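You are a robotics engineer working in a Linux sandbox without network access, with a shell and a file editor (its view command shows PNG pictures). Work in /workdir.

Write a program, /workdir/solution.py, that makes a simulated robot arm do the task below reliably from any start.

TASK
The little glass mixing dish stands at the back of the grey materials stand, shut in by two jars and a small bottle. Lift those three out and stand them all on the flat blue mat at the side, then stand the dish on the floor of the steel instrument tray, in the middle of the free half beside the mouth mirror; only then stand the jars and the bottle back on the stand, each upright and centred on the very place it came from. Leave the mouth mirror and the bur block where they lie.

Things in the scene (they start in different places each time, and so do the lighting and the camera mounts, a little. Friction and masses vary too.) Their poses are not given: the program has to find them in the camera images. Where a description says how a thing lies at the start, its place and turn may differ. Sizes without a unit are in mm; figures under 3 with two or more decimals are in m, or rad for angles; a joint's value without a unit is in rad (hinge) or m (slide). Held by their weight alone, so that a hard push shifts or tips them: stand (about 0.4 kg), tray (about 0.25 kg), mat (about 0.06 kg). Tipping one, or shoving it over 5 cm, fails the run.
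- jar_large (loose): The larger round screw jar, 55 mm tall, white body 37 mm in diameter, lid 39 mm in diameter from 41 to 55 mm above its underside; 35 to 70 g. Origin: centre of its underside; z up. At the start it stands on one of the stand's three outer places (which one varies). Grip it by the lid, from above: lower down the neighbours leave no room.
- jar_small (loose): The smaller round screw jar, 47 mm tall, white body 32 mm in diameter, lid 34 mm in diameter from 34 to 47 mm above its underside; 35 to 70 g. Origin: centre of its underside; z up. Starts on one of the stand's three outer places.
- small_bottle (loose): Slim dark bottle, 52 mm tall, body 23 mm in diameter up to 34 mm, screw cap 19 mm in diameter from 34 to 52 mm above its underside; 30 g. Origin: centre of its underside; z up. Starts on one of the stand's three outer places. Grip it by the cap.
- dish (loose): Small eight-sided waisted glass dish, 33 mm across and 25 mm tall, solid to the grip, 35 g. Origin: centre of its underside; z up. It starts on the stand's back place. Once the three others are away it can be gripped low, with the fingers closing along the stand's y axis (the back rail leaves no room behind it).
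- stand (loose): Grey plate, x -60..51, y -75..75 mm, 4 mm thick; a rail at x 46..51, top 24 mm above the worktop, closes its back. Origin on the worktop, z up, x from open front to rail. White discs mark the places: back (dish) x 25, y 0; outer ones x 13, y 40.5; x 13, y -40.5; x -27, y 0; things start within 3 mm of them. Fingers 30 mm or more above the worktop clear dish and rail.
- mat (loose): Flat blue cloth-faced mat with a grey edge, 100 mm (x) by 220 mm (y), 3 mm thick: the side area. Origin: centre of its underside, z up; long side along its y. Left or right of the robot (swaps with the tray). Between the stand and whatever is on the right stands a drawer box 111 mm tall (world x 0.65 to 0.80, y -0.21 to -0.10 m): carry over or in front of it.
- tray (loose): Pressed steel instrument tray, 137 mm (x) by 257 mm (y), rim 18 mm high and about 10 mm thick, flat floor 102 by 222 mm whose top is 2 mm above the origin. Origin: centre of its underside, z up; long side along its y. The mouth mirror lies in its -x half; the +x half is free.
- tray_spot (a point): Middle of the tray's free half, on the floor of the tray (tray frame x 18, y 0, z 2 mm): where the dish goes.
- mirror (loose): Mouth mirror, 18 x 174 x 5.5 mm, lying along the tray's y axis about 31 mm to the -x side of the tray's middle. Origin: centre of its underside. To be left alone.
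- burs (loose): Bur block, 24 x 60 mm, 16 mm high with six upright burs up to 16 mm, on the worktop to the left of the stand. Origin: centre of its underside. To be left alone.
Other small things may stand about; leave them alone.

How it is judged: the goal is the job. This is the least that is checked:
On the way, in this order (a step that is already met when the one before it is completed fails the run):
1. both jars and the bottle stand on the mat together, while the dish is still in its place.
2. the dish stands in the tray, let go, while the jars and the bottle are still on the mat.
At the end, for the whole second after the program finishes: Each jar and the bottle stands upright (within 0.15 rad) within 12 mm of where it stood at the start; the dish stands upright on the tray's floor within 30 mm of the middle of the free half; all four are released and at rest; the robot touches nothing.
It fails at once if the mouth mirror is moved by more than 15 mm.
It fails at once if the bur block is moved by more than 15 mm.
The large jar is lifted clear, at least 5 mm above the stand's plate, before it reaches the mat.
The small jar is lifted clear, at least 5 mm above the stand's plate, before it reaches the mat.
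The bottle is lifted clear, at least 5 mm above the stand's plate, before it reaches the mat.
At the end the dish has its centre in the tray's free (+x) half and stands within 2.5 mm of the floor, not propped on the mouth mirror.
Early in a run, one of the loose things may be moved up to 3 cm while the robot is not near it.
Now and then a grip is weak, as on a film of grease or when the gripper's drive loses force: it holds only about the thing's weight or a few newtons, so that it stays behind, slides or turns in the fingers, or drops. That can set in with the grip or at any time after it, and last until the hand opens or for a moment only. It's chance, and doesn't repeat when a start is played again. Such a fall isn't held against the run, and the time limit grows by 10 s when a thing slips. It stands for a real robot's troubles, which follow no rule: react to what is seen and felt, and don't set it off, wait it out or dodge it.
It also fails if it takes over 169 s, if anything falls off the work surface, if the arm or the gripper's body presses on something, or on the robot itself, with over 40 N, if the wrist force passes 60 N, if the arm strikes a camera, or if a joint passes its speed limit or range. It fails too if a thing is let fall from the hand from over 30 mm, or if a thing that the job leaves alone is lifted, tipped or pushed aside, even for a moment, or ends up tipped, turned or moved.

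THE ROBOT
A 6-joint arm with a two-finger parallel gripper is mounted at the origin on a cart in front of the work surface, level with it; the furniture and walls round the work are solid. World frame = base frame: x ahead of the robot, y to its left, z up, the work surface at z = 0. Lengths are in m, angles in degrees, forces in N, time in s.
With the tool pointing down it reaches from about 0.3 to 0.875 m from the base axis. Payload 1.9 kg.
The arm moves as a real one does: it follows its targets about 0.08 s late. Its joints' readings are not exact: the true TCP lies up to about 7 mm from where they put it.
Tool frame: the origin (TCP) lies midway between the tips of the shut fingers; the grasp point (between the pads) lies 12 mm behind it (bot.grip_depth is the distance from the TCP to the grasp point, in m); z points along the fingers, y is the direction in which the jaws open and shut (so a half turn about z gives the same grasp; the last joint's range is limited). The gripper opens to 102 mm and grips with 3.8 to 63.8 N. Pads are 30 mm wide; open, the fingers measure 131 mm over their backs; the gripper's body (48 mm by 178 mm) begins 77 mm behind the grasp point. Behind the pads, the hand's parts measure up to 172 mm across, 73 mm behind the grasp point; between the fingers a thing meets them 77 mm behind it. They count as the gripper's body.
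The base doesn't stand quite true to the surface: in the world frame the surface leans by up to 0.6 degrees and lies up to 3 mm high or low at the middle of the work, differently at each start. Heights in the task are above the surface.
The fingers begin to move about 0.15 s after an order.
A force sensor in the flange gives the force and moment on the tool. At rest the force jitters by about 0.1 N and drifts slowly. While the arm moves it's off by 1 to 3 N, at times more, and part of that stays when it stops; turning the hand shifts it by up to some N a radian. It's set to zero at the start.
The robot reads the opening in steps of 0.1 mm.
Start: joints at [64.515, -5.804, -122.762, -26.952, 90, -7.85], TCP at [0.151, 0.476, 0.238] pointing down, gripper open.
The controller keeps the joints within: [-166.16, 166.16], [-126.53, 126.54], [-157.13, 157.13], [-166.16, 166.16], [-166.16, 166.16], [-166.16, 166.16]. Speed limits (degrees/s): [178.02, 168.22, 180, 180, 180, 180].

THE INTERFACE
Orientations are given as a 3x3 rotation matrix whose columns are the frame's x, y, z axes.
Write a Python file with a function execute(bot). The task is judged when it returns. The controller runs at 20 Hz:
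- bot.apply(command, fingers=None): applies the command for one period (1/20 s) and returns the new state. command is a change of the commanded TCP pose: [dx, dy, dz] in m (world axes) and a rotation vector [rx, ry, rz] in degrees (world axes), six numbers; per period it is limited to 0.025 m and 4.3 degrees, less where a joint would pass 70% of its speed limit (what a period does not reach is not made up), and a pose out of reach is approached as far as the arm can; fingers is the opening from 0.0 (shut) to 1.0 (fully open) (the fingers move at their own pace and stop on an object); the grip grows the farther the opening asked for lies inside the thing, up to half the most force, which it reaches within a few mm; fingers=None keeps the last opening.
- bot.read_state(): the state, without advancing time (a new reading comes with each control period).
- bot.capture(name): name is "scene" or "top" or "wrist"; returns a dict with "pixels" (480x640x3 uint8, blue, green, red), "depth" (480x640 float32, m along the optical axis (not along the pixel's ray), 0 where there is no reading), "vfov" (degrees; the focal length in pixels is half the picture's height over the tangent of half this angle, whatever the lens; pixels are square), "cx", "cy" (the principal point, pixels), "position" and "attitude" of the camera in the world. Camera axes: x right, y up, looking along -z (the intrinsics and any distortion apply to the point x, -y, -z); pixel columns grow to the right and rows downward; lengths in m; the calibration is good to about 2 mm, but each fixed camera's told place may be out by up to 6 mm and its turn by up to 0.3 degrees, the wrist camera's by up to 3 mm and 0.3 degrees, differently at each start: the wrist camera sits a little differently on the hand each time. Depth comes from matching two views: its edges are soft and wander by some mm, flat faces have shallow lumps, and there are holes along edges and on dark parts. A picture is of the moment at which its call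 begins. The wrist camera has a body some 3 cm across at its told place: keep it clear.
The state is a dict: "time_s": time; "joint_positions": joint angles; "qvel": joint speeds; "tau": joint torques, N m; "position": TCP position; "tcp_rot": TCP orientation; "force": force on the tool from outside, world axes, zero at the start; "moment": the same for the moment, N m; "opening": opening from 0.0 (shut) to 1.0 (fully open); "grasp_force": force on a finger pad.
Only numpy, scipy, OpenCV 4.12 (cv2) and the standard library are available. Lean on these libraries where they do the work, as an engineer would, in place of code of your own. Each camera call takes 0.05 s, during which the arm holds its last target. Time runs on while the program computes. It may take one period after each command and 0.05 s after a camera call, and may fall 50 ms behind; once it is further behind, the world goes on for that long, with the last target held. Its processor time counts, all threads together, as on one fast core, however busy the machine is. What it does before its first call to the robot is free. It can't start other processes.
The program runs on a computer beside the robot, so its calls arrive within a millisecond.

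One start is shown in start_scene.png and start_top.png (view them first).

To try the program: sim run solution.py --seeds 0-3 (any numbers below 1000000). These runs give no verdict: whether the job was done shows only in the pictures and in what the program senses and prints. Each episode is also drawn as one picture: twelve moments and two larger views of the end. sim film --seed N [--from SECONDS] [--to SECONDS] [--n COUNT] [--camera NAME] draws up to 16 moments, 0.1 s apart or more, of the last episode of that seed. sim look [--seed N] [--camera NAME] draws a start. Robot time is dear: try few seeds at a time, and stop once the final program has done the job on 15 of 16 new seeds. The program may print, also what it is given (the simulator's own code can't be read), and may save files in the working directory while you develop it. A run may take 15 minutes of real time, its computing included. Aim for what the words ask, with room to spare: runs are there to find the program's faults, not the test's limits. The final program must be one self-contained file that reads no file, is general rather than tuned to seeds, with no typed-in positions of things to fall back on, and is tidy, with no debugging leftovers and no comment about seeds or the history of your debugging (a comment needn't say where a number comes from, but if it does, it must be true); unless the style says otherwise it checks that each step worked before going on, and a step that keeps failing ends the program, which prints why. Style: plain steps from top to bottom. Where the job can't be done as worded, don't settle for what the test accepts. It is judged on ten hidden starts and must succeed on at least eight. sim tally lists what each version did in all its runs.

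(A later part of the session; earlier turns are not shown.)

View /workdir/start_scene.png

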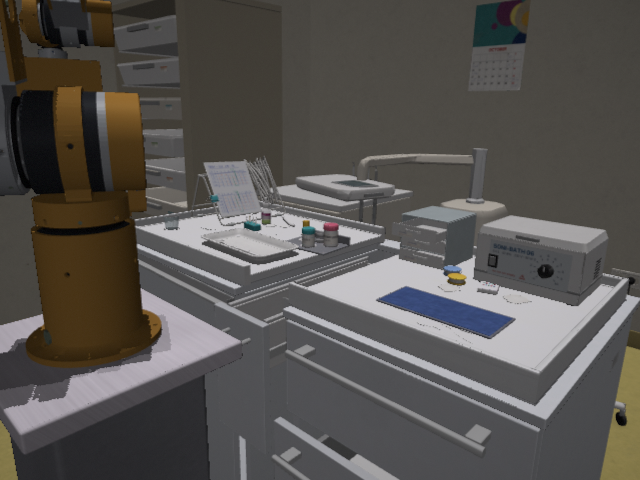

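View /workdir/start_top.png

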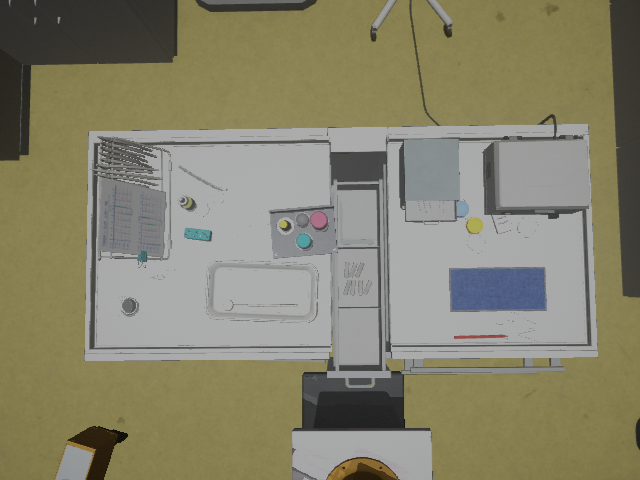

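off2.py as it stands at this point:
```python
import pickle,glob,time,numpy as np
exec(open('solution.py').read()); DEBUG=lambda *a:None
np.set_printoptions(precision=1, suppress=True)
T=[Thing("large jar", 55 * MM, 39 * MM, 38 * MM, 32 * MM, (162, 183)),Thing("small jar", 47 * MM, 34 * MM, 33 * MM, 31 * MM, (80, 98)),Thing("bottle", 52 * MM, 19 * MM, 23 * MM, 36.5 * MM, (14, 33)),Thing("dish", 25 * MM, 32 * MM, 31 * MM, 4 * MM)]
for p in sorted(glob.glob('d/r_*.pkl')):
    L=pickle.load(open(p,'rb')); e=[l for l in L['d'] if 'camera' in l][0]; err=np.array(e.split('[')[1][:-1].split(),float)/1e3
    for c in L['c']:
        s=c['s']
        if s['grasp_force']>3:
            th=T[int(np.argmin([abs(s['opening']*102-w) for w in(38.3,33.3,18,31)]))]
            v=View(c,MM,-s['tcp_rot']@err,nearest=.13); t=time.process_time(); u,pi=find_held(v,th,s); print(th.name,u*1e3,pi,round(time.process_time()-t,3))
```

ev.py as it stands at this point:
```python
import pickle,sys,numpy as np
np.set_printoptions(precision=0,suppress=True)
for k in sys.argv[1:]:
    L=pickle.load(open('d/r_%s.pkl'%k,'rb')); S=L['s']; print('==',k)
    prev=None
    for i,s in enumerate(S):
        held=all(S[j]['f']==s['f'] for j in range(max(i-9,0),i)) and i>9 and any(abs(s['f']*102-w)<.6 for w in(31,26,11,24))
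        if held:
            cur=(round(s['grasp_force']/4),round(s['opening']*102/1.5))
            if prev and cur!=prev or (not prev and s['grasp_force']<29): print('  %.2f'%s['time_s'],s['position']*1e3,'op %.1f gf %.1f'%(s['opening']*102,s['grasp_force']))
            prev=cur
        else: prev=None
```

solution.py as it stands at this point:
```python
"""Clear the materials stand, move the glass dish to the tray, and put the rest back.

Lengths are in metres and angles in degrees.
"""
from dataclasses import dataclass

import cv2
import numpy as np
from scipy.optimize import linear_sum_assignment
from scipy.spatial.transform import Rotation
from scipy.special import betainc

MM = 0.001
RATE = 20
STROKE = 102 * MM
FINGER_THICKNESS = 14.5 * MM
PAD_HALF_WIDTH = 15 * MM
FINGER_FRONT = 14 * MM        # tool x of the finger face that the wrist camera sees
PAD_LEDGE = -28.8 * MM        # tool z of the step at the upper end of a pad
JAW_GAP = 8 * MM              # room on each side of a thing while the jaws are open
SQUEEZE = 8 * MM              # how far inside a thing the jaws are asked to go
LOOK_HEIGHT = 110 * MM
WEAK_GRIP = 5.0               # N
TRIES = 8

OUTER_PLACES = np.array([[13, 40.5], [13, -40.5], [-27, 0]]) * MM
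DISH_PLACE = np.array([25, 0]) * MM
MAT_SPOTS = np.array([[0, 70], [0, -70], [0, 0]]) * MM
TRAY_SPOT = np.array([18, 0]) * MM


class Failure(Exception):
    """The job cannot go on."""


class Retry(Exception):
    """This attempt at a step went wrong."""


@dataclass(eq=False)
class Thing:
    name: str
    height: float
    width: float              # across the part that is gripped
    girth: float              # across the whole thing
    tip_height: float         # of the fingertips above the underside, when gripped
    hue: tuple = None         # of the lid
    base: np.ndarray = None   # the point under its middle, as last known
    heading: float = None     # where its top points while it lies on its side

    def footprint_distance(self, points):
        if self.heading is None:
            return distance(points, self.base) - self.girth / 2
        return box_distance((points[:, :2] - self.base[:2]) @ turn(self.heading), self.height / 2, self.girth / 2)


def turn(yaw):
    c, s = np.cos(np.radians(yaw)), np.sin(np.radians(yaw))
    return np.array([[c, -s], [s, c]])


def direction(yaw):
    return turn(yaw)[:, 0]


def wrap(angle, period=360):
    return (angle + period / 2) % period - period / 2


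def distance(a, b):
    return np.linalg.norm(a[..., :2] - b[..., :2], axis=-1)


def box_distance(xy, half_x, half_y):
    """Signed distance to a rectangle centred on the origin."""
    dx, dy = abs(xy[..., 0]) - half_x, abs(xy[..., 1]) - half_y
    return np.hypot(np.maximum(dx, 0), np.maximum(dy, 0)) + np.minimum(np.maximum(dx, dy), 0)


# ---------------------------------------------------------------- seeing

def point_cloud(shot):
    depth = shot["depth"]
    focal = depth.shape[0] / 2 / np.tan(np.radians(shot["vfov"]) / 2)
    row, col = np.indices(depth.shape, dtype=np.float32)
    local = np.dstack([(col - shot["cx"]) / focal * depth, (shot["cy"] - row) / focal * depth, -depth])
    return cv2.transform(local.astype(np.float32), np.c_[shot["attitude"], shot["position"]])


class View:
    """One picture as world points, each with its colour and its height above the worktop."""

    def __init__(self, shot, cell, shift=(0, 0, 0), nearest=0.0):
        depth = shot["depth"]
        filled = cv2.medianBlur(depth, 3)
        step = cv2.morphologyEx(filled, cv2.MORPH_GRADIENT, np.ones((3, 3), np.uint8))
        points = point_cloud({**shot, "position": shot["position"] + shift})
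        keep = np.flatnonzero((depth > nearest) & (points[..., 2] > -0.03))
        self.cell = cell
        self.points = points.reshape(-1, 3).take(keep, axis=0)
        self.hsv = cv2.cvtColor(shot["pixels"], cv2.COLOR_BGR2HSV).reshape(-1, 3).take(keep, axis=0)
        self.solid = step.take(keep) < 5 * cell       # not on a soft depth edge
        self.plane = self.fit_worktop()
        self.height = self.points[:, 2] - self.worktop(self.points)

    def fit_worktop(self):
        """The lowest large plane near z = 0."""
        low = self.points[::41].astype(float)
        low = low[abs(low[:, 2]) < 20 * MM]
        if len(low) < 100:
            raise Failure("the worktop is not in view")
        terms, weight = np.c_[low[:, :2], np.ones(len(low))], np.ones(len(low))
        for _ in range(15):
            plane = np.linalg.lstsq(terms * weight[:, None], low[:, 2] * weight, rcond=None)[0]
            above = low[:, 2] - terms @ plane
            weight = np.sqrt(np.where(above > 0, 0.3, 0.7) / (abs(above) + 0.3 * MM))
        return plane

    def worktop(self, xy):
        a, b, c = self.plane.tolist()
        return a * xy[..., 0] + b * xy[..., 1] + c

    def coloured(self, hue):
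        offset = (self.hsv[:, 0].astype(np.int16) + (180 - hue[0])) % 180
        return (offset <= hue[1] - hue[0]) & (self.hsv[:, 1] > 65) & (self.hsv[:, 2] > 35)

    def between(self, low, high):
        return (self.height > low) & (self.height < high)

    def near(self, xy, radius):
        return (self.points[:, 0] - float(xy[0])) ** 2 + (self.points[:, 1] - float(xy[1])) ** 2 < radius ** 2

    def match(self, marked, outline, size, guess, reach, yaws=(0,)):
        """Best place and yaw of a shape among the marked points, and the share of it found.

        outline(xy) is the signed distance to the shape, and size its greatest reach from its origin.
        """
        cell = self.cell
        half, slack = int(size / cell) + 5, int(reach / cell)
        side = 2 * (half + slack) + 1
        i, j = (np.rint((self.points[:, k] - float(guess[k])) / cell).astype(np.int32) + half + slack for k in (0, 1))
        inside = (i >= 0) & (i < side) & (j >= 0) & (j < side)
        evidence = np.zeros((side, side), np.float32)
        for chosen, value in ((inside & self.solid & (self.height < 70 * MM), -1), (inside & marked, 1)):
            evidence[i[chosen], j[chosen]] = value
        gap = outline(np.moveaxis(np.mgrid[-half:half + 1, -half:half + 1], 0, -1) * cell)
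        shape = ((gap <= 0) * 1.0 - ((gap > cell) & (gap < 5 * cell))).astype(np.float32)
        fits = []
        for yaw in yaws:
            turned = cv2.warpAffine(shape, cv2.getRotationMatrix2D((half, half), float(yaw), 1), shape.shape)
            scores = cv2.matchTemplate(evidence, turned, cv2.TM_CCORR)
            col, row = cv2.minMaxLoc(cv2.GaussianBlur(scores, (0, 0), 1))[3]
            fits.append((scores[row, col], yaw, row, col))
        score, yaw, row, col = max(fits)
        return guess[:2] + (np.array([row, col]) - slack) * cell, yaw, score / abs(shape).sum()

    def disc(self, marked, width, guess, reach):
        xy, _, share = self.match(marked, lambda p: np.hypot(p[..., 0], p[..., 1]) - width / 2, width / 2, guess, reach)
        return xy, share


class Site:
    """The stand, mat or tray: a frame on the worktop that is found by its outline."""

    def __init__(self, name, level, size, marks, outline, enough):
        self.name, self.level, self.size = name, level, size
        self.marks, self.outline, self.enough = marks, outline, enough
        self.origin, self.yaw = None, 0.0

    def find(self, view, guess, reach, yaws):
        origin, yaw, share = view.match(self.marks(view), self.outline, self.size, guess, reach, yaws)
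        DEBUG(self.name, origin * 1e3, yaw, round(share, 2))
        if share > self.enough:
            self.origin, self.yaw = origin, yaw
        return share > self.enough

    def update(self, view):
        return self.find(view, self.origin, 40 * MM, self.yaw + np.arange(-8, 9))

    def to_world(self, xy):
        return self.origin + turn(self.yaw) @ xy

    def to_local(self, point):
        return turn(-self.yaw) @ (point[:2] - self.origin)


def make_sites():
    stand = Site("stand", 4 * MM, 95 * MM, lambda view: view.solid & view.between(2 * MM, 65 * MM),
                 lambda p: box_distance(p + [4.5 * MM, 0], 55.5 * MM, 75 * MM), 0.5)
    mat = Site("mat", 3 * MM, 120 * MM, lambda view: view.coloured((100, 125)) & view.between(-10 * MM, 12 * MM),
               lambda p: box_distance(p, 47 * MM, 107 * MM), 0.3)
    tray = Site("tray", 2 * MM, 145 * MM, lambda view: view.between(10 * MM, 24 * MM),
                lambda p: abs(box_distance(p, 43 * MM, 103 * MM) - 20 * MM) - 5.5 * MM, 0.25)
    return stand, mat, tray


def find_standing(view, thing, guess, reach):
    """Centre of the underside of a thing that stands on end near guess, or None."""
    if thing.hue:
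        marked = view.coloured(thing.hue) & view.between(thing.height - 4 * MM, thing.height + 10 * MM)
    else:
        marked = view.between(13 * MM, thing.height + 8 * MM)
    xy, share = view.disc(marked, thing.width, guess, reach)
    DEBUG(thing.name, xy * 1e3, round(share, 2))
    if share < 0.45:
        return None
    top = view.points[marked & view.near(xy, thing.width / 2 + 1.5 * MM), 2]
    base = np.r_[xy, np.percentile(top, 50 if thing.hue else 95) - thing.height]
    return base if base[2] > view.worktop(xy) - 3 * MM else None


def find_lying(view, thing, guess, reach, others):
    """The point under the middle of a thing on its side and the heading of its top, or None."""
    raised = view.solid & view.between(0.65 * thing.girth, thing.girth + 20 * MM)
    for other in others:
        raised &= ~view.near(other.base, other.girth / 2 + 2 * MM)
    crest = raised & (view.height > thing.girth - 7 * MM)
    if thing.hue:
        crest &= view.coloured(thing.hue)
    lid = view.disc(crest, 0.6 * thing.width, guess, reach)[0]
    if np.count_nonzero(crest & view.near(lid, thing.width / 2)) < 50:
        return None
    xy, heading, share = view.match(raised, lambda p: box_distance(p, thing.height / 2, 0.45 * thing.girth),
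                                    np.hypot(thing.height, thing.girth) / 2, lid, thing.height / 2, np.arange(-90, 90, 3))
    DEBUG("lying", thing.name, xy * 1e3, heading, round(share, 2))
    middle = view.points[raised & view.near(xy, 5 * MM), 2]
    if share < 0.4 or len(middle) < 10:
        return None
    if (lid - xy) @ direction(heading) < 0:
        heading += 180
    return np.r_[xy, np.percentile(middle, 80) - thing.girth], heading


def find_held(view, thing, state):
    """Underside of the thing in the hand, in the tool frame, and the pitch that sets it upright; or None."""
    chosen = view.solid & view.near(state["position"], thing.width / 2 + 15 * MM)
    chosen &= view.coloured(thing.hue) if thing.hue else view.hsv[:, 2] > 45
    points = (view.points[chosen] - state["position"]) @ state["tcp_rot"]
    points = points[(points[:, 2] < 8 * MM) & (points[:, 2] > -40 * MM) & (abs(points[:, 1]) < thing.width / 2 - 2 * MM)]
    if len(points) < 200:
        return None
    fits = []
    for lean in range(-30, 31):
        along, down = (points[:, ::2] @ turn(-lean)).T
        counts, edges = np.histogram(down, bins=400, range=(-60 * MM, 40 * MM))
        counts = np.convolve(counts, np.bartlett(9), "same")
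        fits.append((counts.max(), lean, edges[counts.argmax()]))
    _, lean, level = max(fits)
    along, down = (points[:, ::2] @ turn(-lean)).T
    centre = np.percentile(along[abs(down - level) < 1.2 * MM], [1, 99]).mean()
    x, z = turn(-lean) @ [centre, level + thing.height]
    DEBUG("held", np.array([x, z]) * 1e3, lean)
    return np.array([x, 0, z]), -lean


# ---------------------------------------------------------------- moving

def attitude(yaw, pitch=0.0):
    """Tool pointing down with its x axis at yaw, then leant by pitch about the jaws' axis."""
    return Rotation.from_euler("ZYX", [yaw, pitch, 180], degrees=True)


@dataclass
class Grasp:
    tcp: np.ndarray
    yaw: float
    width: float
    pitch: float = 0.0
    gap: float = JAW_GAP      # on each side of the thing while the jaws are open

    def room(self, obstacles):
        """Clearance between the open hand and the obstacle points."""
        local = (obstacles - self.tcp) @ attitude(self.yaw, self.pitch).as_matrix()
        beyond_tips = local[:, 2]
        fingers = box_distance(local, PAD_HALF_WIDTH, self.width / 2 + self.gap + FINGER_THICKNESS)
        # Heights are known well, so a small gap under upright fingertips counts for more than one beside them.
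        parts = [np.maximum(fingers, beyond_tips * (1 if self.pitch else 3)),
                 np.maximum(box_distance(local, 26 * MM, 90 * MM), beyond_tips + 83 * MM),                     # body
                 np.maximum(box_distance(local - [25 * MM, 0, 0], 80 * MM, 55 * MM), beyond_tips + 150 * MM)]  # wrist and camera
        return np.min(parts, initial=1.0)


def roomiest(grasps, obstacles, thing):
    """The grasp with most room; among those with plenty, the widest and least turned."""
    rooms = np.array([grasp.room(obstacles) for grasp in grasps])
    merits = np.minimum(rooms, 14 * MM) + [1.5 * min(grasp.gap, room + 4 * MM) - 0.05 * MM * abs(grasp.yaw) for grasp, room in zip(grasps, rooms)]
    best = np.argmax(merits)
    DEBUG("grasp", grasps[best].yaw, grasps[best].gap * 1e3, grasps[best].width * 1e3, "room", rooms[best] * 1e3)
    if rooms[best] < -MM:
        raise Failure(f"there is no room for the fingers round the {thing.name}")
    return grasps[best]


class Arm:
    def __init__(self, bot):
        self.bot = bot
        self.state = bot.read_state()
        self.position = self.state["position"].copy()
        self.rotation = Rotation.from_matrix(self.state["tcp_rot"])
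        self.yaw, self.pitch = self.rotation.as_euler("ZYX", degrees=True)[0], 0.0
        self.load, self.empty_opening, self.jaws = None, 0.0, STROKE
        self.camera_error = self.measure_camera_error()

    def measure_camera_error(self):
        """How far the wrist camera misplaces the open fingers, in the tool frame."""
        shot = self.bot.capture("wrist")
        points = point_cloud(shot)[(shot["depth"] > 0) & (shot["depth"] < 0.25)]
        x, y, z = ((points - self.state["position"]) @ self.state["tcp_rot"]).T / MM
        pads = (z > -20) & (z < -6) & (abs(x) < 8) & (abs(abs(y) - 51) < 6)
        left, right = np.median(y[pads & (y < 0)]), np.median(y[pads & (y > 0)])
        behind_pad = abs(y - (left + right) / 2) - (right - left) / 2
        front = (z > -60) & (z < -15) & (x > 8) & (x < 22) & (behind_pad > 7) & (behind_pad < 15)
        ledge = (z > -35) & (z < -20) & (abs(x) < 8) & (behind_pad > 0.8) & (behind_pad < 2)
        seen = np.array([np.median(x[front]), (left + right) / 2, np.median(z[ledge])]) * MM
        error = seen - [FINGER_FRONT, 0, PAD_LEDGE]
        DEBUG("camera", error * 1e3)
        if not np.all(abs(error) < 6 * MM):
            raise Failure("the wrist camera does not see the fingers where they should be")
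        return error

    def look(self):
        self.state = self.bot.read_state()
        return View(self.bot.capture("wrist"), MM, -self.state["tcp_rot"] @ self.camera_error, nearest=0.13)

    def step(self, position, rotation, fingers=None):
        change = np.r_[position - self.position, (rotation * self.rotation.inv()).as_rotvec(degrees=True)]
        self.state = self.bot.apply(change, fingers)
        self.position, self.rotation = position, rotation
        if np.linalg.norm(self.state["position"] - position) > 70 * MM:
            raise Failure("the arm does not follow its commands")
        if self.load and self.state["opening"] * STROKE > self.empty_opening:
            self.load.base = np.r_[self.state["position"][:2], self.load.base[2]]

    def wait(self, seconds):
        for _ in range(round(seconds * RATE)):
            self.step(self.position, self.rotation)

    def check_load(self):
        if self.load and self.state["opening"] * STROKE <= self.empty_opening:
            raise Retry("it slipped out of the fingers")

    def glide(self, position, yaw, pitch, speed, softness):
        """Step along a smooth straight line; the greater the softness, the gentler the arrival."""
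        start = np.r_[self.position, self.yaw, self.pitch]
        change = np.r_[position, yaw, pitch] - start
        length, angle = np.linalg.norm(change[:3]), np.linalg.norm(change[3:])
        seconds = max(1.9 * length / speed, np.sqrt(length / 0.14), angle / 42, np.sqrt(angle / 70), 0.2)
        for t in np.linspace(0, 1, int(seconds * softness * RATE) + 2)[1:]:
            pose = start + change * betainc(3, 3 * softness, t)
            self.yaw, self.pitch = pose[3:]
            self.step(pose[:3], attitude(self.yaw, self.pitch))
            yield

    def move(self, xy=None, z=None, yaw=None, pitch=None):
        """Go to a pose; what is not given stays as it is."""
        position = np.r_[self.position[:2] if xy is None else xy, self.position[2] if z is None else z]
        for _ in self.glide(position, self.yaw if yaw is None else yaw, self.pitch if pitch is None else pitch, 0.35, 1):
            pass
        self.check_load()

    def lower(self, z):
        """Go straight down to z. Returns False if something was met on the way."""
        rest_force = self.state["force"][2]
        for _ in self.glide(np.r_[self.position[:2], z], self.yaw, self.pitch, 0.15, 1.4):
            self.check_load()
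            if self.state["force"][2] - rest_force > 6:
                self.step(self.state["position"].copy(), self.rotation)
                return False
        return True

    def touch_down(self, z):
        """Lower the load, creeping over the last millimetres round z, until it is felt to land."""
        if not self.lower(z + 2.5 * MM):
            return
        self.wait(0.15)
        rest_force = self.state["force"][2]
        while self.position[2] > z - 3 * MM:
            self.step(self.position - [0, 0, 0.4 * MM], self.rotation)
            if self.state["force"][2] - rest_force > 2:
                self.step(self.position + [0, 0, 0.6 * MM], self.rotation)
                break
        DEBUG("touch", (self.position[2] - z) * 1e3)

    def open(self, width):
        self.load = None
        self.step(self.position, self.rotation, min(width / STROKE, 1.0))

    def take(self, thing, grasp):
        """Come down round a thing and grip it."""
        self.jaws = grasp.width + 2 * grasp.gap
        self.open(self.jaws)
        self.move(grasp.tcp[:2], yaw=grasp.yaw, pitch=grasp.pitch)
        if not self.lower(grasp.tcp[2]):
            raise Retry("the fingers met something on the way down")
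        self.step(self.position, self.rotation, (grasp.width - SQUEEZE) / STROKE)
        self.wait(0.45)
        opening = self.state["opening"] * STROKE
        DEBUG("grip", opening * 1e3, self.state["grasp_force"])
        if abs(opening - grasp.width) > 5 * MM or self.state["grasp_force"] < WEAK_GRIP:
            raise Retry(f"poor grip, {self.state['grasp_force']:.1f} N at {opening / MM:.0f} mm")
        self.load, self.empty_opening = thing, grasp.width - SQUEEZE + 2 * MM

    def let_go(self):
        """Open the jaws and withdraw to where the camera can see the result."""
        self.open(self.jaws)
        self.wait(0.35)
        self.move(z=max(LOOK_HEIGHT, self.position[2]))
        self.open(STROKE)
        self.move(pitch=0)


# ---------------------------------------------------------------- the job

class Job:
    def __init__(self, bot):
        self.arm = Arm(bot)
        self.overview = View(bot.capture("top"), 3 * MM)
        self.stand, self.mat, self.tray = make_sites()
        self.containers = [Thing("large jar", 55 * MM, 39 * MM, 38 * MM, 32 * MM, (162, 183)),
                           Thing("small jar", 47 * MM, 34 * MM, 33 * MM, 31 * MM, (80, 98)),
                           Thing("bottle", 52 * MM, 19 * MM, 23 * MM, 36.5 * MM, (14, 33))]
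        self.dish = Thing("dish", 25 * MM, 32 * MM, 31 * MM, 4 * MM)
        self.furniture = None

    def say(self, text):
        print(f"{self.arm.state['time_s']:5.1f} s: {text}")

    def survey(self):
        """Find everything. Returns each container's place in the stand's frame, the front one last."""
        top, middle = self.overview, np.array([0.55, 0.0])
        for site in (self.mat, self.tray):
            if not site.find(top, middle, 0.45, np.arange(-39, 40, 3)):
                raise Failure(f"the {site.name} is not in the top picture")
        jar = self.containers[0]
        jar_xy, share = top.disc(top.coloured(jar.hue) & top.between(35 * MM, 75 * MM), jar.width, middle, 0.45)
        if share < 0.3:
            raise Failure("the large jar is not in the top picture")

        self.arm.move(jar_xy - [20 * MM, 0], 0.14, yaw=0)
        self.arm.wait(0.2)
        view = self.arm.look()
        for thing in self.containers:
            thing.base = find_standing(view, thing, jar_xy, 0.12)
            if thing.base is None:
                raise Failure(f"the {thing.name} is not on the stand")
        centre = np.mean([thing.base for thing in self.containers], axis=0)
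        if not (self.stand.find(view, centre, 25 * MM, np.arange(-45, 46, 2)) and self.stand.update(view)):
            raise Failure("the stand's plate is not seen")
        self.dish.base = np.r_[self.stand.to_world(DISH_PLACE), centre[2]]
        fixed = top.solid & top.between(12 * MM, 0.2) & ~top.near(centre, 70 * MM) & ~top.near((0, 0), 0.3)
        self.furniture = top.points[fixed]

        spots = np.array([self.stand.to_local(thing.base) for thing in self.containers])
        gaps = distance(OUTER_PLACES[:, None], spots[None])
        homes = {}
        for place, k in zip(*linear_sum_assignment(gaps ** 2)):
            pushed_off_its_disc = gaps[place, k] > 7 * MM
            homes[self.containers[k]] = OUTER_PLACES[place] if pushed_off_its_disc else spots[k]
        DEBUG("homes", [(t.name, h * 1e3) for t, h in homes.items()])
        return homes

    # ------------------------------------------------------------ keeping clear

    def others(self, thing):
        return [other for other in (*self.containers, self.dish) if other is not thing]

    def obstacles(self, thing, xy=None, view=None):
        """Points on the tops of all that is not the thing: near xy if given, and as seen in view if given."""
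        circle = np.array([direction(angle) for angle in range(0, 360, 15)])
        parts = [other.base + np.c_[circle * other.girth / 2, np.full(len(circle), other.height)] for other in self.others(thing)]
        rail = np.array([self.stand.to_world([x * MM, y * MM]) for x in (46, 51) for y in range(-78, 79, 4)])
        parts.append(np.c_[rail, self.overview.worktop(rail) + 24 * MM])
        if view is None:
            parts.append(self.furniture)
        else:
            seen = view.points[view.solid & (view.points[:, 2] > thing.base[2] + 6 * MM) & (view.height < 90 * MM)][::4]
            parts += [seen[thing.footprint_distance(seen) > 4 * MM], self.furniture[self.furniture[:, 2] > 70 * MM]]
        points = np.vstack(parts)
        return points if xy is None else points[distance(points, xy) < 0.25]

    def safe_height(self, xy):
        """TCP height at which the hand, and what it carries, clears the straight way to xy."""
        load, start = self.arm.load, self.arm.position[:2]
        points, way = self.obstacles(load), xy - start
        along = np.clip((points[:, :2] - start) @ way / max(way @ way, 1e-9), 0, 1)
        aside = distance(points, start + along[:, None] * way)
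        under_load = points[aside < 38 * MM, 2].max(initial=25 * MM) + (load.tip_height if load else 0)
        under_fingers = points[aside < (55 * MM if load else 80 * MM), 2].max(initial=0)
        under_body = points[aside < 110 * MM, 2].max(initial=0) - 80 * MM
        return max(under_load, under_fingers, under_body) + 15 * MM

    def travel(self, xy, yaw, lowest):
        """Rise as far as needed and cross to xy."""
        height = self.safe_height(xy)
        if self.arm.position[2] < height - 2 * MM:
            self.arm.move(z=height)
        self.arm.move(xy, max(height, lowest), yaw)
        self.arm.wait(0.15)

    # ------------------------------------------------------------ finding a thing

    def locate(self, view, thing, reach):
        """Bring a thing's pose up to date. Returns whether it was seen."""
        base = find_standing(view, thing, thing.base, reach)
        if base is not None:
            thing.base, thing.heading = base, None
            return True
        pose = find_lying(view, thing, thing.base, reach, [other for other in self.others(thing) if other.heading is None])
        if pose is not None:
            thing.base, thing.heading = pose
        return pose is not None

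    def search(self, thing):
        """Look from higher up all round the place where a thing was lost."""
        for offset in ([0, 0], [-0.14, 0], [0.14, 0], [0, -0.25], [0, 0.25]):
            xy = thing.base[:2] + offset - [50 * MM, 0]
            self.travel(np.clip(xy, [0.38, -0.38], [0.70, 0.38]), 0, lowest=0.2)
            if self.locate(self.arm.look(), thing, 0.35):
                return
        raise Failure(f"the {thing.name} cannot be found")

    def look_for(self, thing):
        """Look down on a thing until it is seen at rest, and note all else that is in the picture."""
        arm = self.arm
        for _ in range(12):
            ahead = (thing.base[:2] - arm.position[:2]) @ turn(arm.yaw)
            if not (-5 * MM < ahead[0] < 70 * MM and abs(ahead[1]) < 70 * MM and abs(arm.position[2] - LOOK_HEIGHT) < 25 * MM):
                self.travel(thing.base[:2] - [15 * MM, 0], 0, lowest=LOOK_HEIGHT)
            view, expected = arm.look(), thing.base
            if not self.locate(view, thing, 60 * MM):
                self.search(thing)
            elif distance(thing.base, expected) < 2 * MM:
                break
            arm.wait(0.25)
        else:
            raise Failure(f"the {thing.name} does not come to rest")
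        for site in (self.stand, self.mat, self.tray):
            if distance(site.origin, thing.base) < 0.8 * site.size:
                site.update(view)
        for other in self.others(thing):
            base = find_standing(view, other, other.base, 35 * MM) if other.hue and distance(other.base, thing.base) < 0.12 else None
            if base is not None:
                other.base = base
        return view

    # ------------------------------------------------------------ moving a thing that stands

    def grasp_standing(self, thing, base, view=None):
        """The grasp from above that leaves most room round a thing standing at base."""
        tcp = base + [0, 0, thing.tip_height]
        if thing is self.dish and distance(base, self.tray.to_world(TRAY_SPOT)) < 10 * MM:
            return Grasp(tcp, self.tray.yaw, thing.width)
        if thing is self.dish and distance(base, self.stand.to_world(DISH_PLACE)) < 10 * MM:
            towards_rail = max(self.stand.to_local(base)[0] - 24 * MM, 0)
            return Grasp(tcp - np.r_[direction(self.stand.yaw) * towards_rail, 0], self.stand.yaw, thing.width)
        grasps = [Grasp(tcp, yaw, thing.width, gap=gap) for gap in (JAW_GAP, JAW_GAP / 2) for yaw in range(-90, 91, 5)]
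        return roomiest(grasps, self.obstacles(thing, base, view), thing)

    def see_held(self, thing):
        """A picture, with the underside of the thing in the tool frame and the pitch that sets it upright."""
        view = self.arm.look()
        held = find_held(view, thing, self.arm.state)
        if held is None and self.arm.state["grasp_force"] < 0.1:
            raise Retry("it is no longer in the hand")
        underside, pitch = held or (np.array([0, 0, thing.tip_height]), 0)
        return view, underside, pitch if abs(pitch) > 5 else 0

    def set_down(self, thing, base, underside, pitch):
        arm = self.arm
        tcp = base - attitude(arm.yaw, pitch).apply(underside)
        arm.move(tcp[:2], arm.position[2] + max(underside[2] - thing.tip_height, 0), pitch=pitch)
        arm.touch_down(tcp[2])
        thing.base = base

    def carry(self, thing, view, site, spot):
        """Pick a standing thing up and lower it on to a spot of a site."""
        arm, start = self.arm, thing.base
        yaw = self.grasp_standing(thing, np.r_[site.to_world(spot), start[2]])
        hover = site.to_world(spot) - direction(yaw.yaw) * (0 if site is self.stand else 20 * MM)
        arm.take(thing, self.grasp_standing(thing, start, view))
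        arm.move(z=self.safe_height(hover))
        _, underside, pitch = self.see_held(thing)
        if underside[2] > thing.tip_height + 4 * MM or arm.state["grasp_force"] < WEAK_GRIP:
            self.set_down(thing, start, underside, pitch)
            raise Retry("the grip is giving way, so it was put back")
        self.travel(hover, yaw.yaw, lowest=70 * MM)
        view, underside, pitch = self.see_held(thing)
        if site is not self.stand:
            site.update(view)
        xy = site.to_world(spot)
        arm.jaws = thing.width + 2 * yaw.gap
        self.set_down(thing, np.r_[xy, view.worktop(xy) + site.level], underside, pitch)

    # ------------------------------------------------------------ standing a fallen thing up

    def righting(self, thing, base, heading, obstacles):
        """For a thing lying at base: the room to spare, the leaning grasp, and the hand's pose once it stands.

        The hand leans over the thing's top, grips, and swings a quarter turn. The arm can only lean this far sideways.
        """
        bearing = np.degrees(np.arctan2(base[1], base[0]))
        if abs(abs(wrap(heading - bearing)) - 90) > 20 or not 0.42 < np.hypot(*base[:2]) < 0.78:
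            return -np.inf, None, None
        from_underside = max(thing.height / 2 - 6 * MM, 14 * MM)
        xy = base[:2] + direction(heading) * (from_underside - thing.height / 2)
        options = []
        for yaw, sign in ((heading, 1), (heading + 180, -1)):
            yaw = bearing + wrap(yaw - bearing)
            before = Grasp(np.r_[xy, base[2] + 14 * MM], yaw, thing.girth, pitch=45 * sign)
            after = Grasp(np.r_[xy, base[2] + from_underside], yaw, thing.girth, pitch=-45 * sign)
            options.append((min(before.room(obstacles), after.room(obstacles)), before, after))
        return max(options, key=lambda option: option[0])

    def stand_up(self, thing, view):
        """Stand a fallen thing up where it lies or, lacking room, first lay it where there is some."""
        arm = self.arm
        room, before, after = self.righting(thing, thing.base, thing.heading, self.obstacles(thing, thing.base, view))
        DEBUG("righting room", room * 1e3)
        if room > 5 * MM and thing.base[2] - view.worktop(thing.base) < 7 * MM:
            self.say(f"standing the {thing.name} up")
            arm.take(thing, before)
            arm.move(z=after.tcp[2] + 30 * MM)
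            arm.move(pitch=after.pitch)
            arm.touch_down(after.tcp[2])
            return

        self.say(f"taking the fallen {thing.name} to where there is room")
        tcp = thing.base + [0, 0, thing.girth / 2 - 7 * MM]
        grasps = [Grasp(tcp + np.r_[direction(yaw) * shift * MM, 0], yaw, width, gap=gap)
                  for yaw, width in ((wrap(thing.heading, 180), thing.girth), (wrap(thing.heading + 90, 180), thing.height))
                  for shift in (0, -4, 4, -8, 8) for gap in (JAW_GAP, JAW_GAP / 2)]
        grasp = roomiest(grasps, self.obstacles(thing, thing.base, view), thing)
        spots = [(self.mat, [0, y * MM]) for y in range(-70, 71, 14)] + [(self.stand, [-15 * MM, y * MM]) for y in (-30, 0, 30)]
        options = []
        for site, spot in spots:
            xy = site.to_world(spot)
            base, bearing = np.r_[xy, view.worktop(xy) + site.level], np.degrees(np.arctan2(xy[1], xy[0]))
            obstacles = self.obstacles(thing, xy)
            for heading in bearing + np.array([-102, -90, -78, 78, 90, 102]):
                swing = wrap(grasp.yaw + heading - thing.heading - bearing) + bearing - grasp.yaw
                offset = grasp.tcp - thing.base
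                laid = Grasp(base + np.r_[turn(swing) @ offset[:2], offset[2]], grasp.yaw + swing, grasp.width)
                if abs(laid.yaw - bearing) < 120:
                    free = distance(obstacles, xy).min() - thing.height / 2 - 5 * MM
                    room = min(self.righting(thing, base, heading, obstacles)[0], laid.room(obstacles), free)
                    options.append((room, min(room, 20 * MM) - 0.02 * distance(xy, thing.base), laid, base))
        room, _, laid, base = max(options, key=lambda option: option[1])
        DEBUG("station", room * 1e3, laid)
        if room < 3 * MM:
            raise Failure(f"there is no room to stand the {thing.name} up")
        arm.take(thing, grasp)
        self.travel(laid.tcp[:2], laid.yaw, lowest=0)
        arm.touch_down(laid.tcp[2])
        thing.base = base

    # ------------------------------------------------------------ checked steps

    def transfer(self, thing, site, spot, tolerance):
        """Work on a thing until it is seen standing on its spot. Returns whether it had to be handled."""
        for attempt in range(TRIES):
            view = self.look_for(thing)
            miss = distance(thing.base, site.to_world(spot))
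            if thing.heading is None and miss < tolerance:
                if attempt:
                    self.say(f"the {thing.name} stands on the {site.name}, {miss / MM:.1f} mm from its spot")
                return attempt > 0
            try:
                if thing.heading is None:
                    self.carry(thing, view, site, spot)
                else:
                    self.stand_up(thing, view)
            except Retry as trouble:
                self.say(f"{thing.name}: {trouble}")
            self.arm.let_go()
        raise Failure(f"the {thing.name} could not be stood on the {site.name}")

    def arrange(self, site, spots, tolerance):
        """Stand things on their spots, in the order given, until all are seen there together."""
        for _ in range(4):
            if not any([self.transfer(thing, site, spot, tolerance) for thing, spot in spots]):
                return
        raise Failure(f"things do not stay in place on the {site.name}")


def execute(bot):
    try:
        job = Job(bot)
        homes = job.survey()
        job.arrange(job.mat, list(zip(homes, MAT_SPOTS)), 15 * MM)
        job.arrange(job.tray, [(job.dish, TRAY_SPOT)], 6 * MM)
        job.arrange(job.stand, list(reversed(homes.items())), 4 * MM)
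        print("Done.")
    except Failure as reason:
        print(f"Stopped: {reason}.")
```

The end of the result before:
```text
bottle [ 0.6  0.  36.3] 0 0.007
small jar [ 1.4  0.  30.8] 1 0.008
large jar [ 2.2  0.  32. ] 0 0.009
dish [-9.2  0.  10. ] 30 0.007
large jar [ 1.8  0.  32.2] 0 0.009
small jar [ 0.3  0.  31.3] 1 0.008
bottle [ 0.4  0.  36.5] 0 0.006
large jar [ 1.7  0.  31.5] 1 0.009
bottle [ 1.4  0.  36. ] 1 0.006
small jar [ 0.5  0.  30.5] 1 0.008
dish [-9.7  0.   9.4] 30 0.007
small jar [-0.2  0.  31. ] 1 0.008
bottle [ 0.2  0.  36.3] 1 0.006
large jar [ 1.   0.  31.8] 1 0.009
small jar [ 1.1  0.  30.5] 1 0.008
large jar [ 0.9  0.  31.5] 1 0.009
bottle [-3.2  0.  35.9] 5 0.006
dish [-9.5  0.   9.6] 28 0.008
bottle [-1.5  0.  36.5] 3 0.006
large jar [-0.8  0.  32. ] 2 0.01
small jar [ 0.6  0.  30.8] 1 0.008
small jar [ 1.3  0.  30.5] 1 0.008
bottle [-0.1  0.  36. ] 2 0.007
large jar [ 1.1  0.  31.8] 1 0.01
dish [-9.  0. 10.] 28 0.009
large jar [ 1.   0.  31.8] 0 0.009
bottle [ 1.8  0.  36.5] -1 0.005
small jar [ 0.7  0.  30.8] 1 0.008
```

```bash
cd /workdir; python3 - <<'E'
s=open('solution.py').read()
a=s.index("    fits = []\n    for lean"); b=s.index("    DEBUG(\"held\"")
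s=s[:a]+'''    fits = []
    for pitch in range(-30, 31):              # the line that rests on its top, seen from the side
        along, down = (points[:, ::2] @ turn(pitch)).T
        level = np.percentile(down, 12)
        fits.append((np.maximum(0.12 * (down - level), 0.88 * (level - down)).sum(), pitch))
    pitch = min(fits)[1]
    if abs(pitch) <= 5:                       # within the noise, and it settles by itself
        pitch = 0
    along, down = (points[:, ::2] @ turn(pitch)).T
    level = np.percentile(down, 25 if thing.hue else 5)
    centre = np.percentile(along[down < level + 2 * MM], [1, 99]).mean()
    x, z = turn(pitch) @ [centre, level + thing.height]
'''+s[b:]
s=s.replace("""    DEBUG("held", np.array([x, z]) * 1e3, lean)
    return np.array([x, 0, z]), -lean""","""    DEBUG("held", np.array([x, z]) * 1e3, min(fits)[1])
    return np.array([x, 0, z]), pitch""")
s=s.replace("return view, underside, pitch if abs(pitch) > 5 else 0","return view, underside, pitch")
open('solution.py','w').write(s)
E
sed -i 's/DEBUG=lambda \*a:None/DEBUG=lambda *a:print(a[-1],end=" ") if a[0]=="held" else None/' off2.py; python3 off2.py; python3 - <<'E'
exec(open('/workdir/solution.py').read())
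# sign check: a thing whose axis is (x,z)=turn(p)@(0,1) in the tool frame must point straight down at pitch p
for p in (20,-20):
    x,z=turn(p)@[0,1]; print(attitude(30,p).apply([x,0,z]).round(3))
E
```

```text
7 bottle [-5.2  0.  35.6] 7 0.006
2 small jar [ 2.2  0.  30.7] 0 0.009
1 large jar [ 2.3  0.  31.7] 0 0.012
-1 dish [3.2 0.  4.2] 0 0.007
1 large jar [ 2.   0.  31.9] 0 0.011
2 small jar [ 1.1  0.  31.1] 0 0.009
8 bottle [-6.4  0.  35.9] 8 0.006
2 large jar [ 2.7  0.  31.4] 0 0.011
7 bottle [-3.5  0.  35.5] 7 0.006
2 small jar [ 1.4  0.  30.4] 0 0.009
0 dish [2.9 0.  4. ] 0 0.007
2 small jar [ 0.7  0.  30.8] 0 0.009
7 bottle [-4.9  0.  35.9] 7 0.005
2 large jar [ 1.9  0.  31.5] 0 0.011
2 small jar [ 1.9  0.  30.3] 0 0.009
2 large jar [ 1.9  0.  31.3] 0 0.011
10 bottle [-7.3  0.  35.2] 10 0.006
0 dish [2.7 0.  3.8] 0 0.008
9 bottle [-6.5  0.  35.7] 9 0.006
2 large jar [ 0.9  0.  31.7] 0 0.011
2 small jar [ 1.5  0.  30.5] 0 0.009
2 small jar [ 2.1  0.  30.4] 0 0.009
7 bottle [-4.3  0.  35.7] 7 0.006
1 large jar [ 1.9  0.  31.5] 0 0.011
-1 dish [3.2 0.  3.8] 0 0.007
1 large jar [ 1.1  0.  31.5] 0 0.011
8 bottle [-5.7  0.  35.9] 8 0.005
2 small jar [ 1.6  0.  30.5] 0 0.009
[-0.557 -0.321 -0.766]
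[ 0.557  0.321 -0.766]
```

```bash
cd /workdir; cat > off3.py <<'E'
import pickle,glob,time,numpy as np
exec(open('solution.py').read()); DEBUG=lambda *a:None
T=[Thing("large jar", 55 * MM, 39 * MM, 38 * MM, 32 * MM, (162, 183)),Thing("small jar", 47 * MM, 34 * MM, 33 * MM, 31 * MM, (80, 98)),Thing("bottle", 52 * MM, 19 * MM, 23 * MM, 36.5 * MM, (14, 33)),Thing("dish", 25 * MM, 32 * MM, 31 * MM, 4 * MM)]
I=[]
for p in ['d/r_3394.pkl','d/r_181.pkl']:
    L=pickle.load(open(p,'rb')); e=[l for l in L['d'] if 'camera' in l][0]; err=np.array(e.split('[')[1][:-1].split(),float)/1e3
    R=[]
    for c in L['c']:
        s=c['s']
        if s['grasp_force']>3 and len(R)<4:
            th=T[int(np.argmin([abs(s['opening']*102-w) for w in(38.3,33.3,18,31)]))]
            v=View(c,MM,-s['tcp_rot']@err,nearest=.13)
            ch=v.solid&v.near(s['position'],.035)&(v.coloured(th.hue) if th.hue else v.hsv[:,2]>45)
            P=(v.points[ch]-s['position'])@s['tcp_rot']*1e3; P=P[abs(P[:,1])<th.width*500-2]
            im=np.full((400,460,3),255,np.uint8)
            for q in P: cv2.circle(im,(int(230+q[0]*10),int(300+q[2]*10)),0,(0,0,0))
            cv2.line(im,(230,0),(230,400),(0,0,255)); R.append(im)
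    I.append(np.hstack(R))
cv2.imwrite('d/a.png',np.vstack(I))
E
python3 off3.py
```

View /workdir/d/a.png

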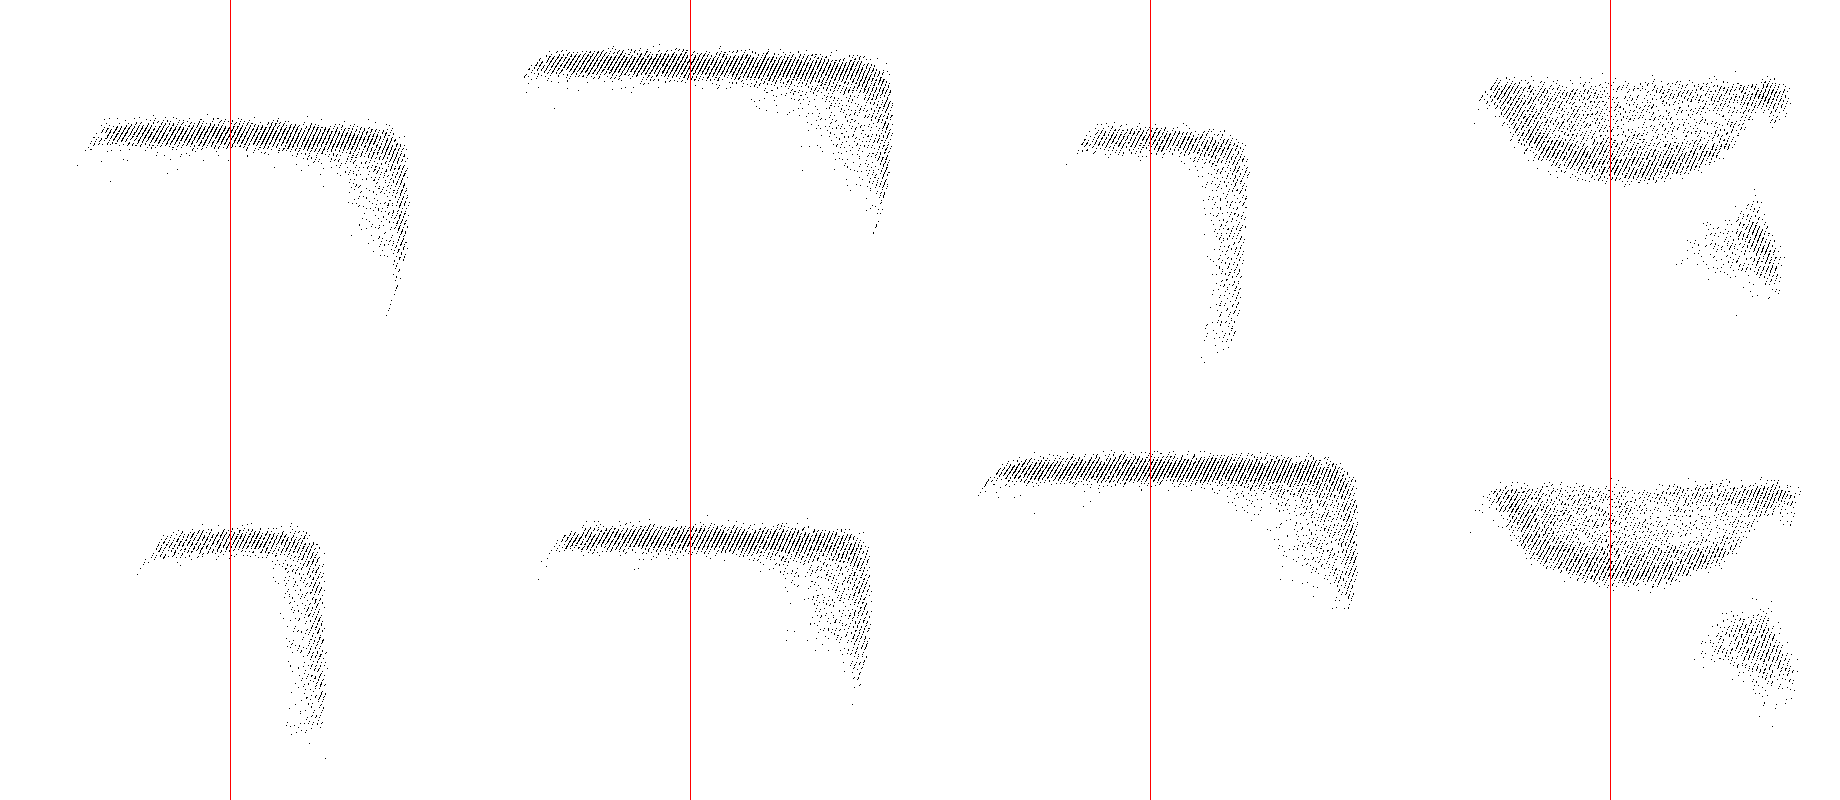

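```bash
cd /workdir; python3 - <<'E'
s=open('solution.py').read()
a=s.index("    fits = []\n    for pitch"); b=s.index("# ---------------------------------------------------------------- moving")
s=s[:a]+'''    side = points[:, ::2]
    edges = np.linspace(*np.percentile(side[:, 0], [3, 92]), 15)
    top = binned_statistic(side[:, 0], side[:, 1], lambda z: np.percentile(z, 5) if len(z) else np.nan, edges).statistic
    seen = np.isfinite(top)
    lean = raw = np.degrees(np.arctan(siegelslopes(top[seen], edges[1:][seen])[0]))
    lean = np.clip(lean, -30, 30) if abs(lean) > 6 else 0.0       # a slight lean settles by itself
    along, down = (side @ turn(lean)).T
    level = np.percentile(down, 25 if thing.hue else 5)
    centre = np.percentile(along[down < level + 2 * MM], [1, 99]).mean() - MM      # the far edge is blurred away
    x, z = turn(lean) @ [centre, level + thing.height]
    DEBUG("held", np.array([x, z]) * 1e3, round(raw, 1))
    return np.array([x, 0, z]), -lean


'''+s[b:]
s=s.replace("from scipy.special import betainc\n","from scipy.special import betainc\nfrom scipy.stats import binned_statistic, siegelslopes\n")
open('solution.py','w').write(s)
E
python3 off2.py
cat > inject.py <<'E'

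# development only: topple a thing on purpose. PLAN maps the n-th carry to (where, yaw, lean)
_carry=Job.carry; _n=[0]
def _bad_carry(self,thing,view,site,spot):
    _n[0]+=1
    if _n[0] not in PLAN: return _carry(self,thing,view,site,spot)
    (name,local),yaw,lean=PLAN[_n[0]]; arm=self.arm; st=getattr(self,name)
    xy=st.to_world(np.array(local)*MM)
    arm.take(thing,self.grasp_standing(thing,thing.base,view))
    self.travel(xy,yaw,lowest=.1); z=view.worktop(xy)+st.level
    arm.move(pitch=lean); a=np.radians(abs(lean))
    arm.lower(z+max(thing.tip_height*np.cos(a)+thing.girth/2*np.sin(a),.012)+.004)
    print('INJECT',thing.name,round(arm.state['time_s'],1))
    arm.jaws=STROKE*.75
    raise Retry('injected')
Job.carry=_bad_carry
E
cat > runi.sh <<'E'
(cat solution.py hooks.py; echo "PLAN=$2"; cat inject.py) > dev.py; sim run dev.py --seeds $1
E
rm d/r_*; sh runi.sh 1 "{1:(('mat',(0,0)),90,50),5:(('mat',(0,0)),60,-50)}"; cat d/r_*.txt
```

```text
0.1 bottle [-0.3  0.  36.1] -0.0 0.004
0.9 small jar [ 1.2  0.  30.7] -0.0 0.004
0.6 large jar [ 1.3  0.  31.7] -0.0 0.005
-1.9 dish [2.2 0.  4.2] -0.0 0.004
0.3 large jar [ 1.   0.  31.9] -0.0 0.005
0.6 small jar [ 0.1  0.  31.1] -0.0 0.004
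2.1 bottle [-0.7  0.  36.5] -0.0 0.004
1.0 large jar [ 1.7  0.  31.4] -0.0 0.005
-0.3 bottle [ 1.1  0.  35.9] -0.0 0.003
1.5 small jar [ 0.4  0.  30.4] -0.0 0.004
-1.0 dish [1.9 0.  4. ] -0.0 0.004
1.1 small jar [-0.3  0.  30.8] -0.0 0.005
1.5 bottle [ 0.1  0.  36.3] -0.0 0.003
1.5 large jar [ 0.9  0.  31.5] -0.0 0.005
2.0 small jar [ 0.9  0.  30.3] -0.0 0.004
1.4 large jar [ 0.9  0.  31.3] -0.0 0.005
4.3 bottle [ 0.2  0.  36. ] -0.0 0.003
-1.2 dish [1.7 0.  3.8] -0.0 0.004
3.0 bottle [ 0.1  0.  36.4] -0.0 0.004
1.5 large jar [-0.1  0.  31.7] -0.0 0.005
1.7 small jar [ 0.5  0.  30.5] -0.0 0.005
1.2 small jar [ 1.1  0.  30.4] -0.0 0.005
1.3 bottle [ 0.7  0.  36.1] -0.0 0.003
1.1 large jar [ 0.9  0.  31.5] -0.0 0.005
-0.4 dish [2.2 0.  3.8] -0.0 0.004
0.6 large jar [ 0.1  0.  31.5] -0.0 0.005
1.4 bottle [ 0.   0.  36.4] -0.0 0.003
1.3 small jar [ 0.6  0.  30.5] -0.0 0.004
seed 1: ran (16.12 s, 0.32 s of it while the program computed)
  peaks (forces smoothed over 0.04 s; joint_speed as a share of its limit): {'wrist_N': 1.43, 'joint_speed': 0.51}
  printed:
    INJECT small jar 11.9
     11.9 s: small jar: injected
     14.6 s: taking the fallen small jar to where there is room
    Stopped: there is no room to stand the small jar up.
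    log d/r_3394
seed 1 drawn, picture: /workdir/pics/film_13_1.png
1 run
  0.00 camera [-0.5 -1.5 -0.2]
  0.00 mat [424. 318.] 0 0.96
  0.00 tray [ 460. -309.] 0 0.76
  3.25 large jar [647. 234.] 0.8
  3.25 small jar [624. 312.] 0.77
  3.25 bottle [594. 252.] 0.66
  3.25 stand [621.7 270. ] 19 0.72
  3.25 stand [621.7 270. ] 18 0.73
  3.25 homes [('small jar', array([15.2, 39.2])), ('large jar', array([ 13. , -42.1])), ('bottle', array([-27.,   0.]))]
  4.32 small jar [624. 312.] 0.8
  4.32 stand [622.7 270. ] 18 0.74
  4.32 large jar [648. 234.] 0.8
  4.32 bottle [594. 252.] 0.69
  4.32 grasp 0 8.00 34.00 room 14.02
  6.78 grip 33.36 31.90
 11.93 ## INJECT small jar 11.90
 11.93 ##  11.9 s: small jar: injected
 14.32 small jar [424.2 298.3] 0.0
 14.32 lying small jar [423.2 324.3] -90 0.76
 14.62 small jar [424.2 299.3] 0.01
 14.62 lying small jar [423.2 325.3] -90 0.75
 14.62 mat [445. 294.] 1 0.56
 14.62 righting room -inf
 14.62 ##  14.6 s: taking the fallen small jar to where there is room
 14.62 grasp 0.00 8.00 47.00 room 69.25
 14.62 station -9.27 Grasp(tcp=array([0.4, 0.2, 0. ]), yaw=np.float64(14.657408320922453), width=0.047, pitch=0.0, gap=0.008)
 14.62 ## Stopped: there is no room to stand the small jar up.
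```

```bash
cd /workdir; cat > replay.py <<'E'
import pickle,sys,numpy as np
class Replay:
    def __init__(s,k): s.L=pickle.load(open('d/r_%s.pkl'%k,'rb')); s.i=0; s.j=0; s.grip_depth=.0115
    def apply(s,c,f=None): s.i+=1; return s.L['s'][s.i-1]
    def read_state(s): return s.L['c'][min(s.j,len(s.L['c'])-1)]['s']
    def capture(s,n): s.j+=1; return s.L['c'][s.j-1]
E
cat > dbg.py <<'E'
from replay import *
exec(open('dev.py').read())
_r=Job.righting
def r(self,thing,base,heading,obs):
    o=_r(self,thing,base,heading,obs)
    if o[1] is not None:
        w=[]
        for g in o[1:]:
            k=np.argmin([g.room(p[None]) for p in obs[::3]]); w+= [round(g.room(obs)*1e3),obs[::3][k]*1e3]
        _print(base*1e3,round(heading),*w,round(distance(obs,base).min()*1e3))
    return o
Job.righting=r
_exec(Replay(3394))
E
python3 dbg.py | awk 'NR%3==0' | head -40
```

```text
 14.6 s: taking the fallen small jar to where there is room
[446.2 224.    0.8] 129 -4 [458.9 262.   10.4] 12 [458.9 262.   10.4] 19
[446.  238.    0.7] 130 -2 [458.7 257.6   9.1] 4 [458.7 257.6   9.1] 12
[445.7 252.    0.5] 131 -4 [428.5 244.1   9.9] -1 [458.7 257.6   9.1] 9
[445.5 266.    0.4] 133 -5 [440.5 266.8  11.2] 0 [458.7 257.6   9.1] 5
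[445.2 280.    0.2] 134 -3 [462.1 308.2   9.8] -1 [430.8 241.7  10. ] 9
[445.  294.    0.1] 135 0 [459.7 305.7  11.1] -3 [454.6 280.4  10.9] 17
[444.8 308.   -0. ] 137 1 [448.8 336.   10.3] 0 [462.1 308.2   9.8] 15
[444.5 322.   -0.2] 138 -4 [451.  333.7   9.8] 1 [459.7 305.7  11.1] 13
[444.3 336.   -0.3] 139 -5 [453.7 351.8  11.3] 4 [602.1 243.9  50.5] 5
[444.  350.   -0.5] 140 -2 [426.  345.2  11.7] -2 [448.8 336.   10.3] 10
[443.8 364.   -0.6] 141 -5 [442.3 361.5   9.8] -3 [585.9 243.9  50.5] 3
[617.7 236.8  -1.7] 123 -15 [582.5 252.   50.5] -11 [661.4 220.6  52.7] 12
[608.4 265.4  -1.8] 126 -12 [629.9 277.7  23.2] -14 [629.  234.   52.7] 8
[599.1 293.9  -1.9] 128 7 [634.5 288.7  23.2] -14 [605.5 252.   50.5] 31
```

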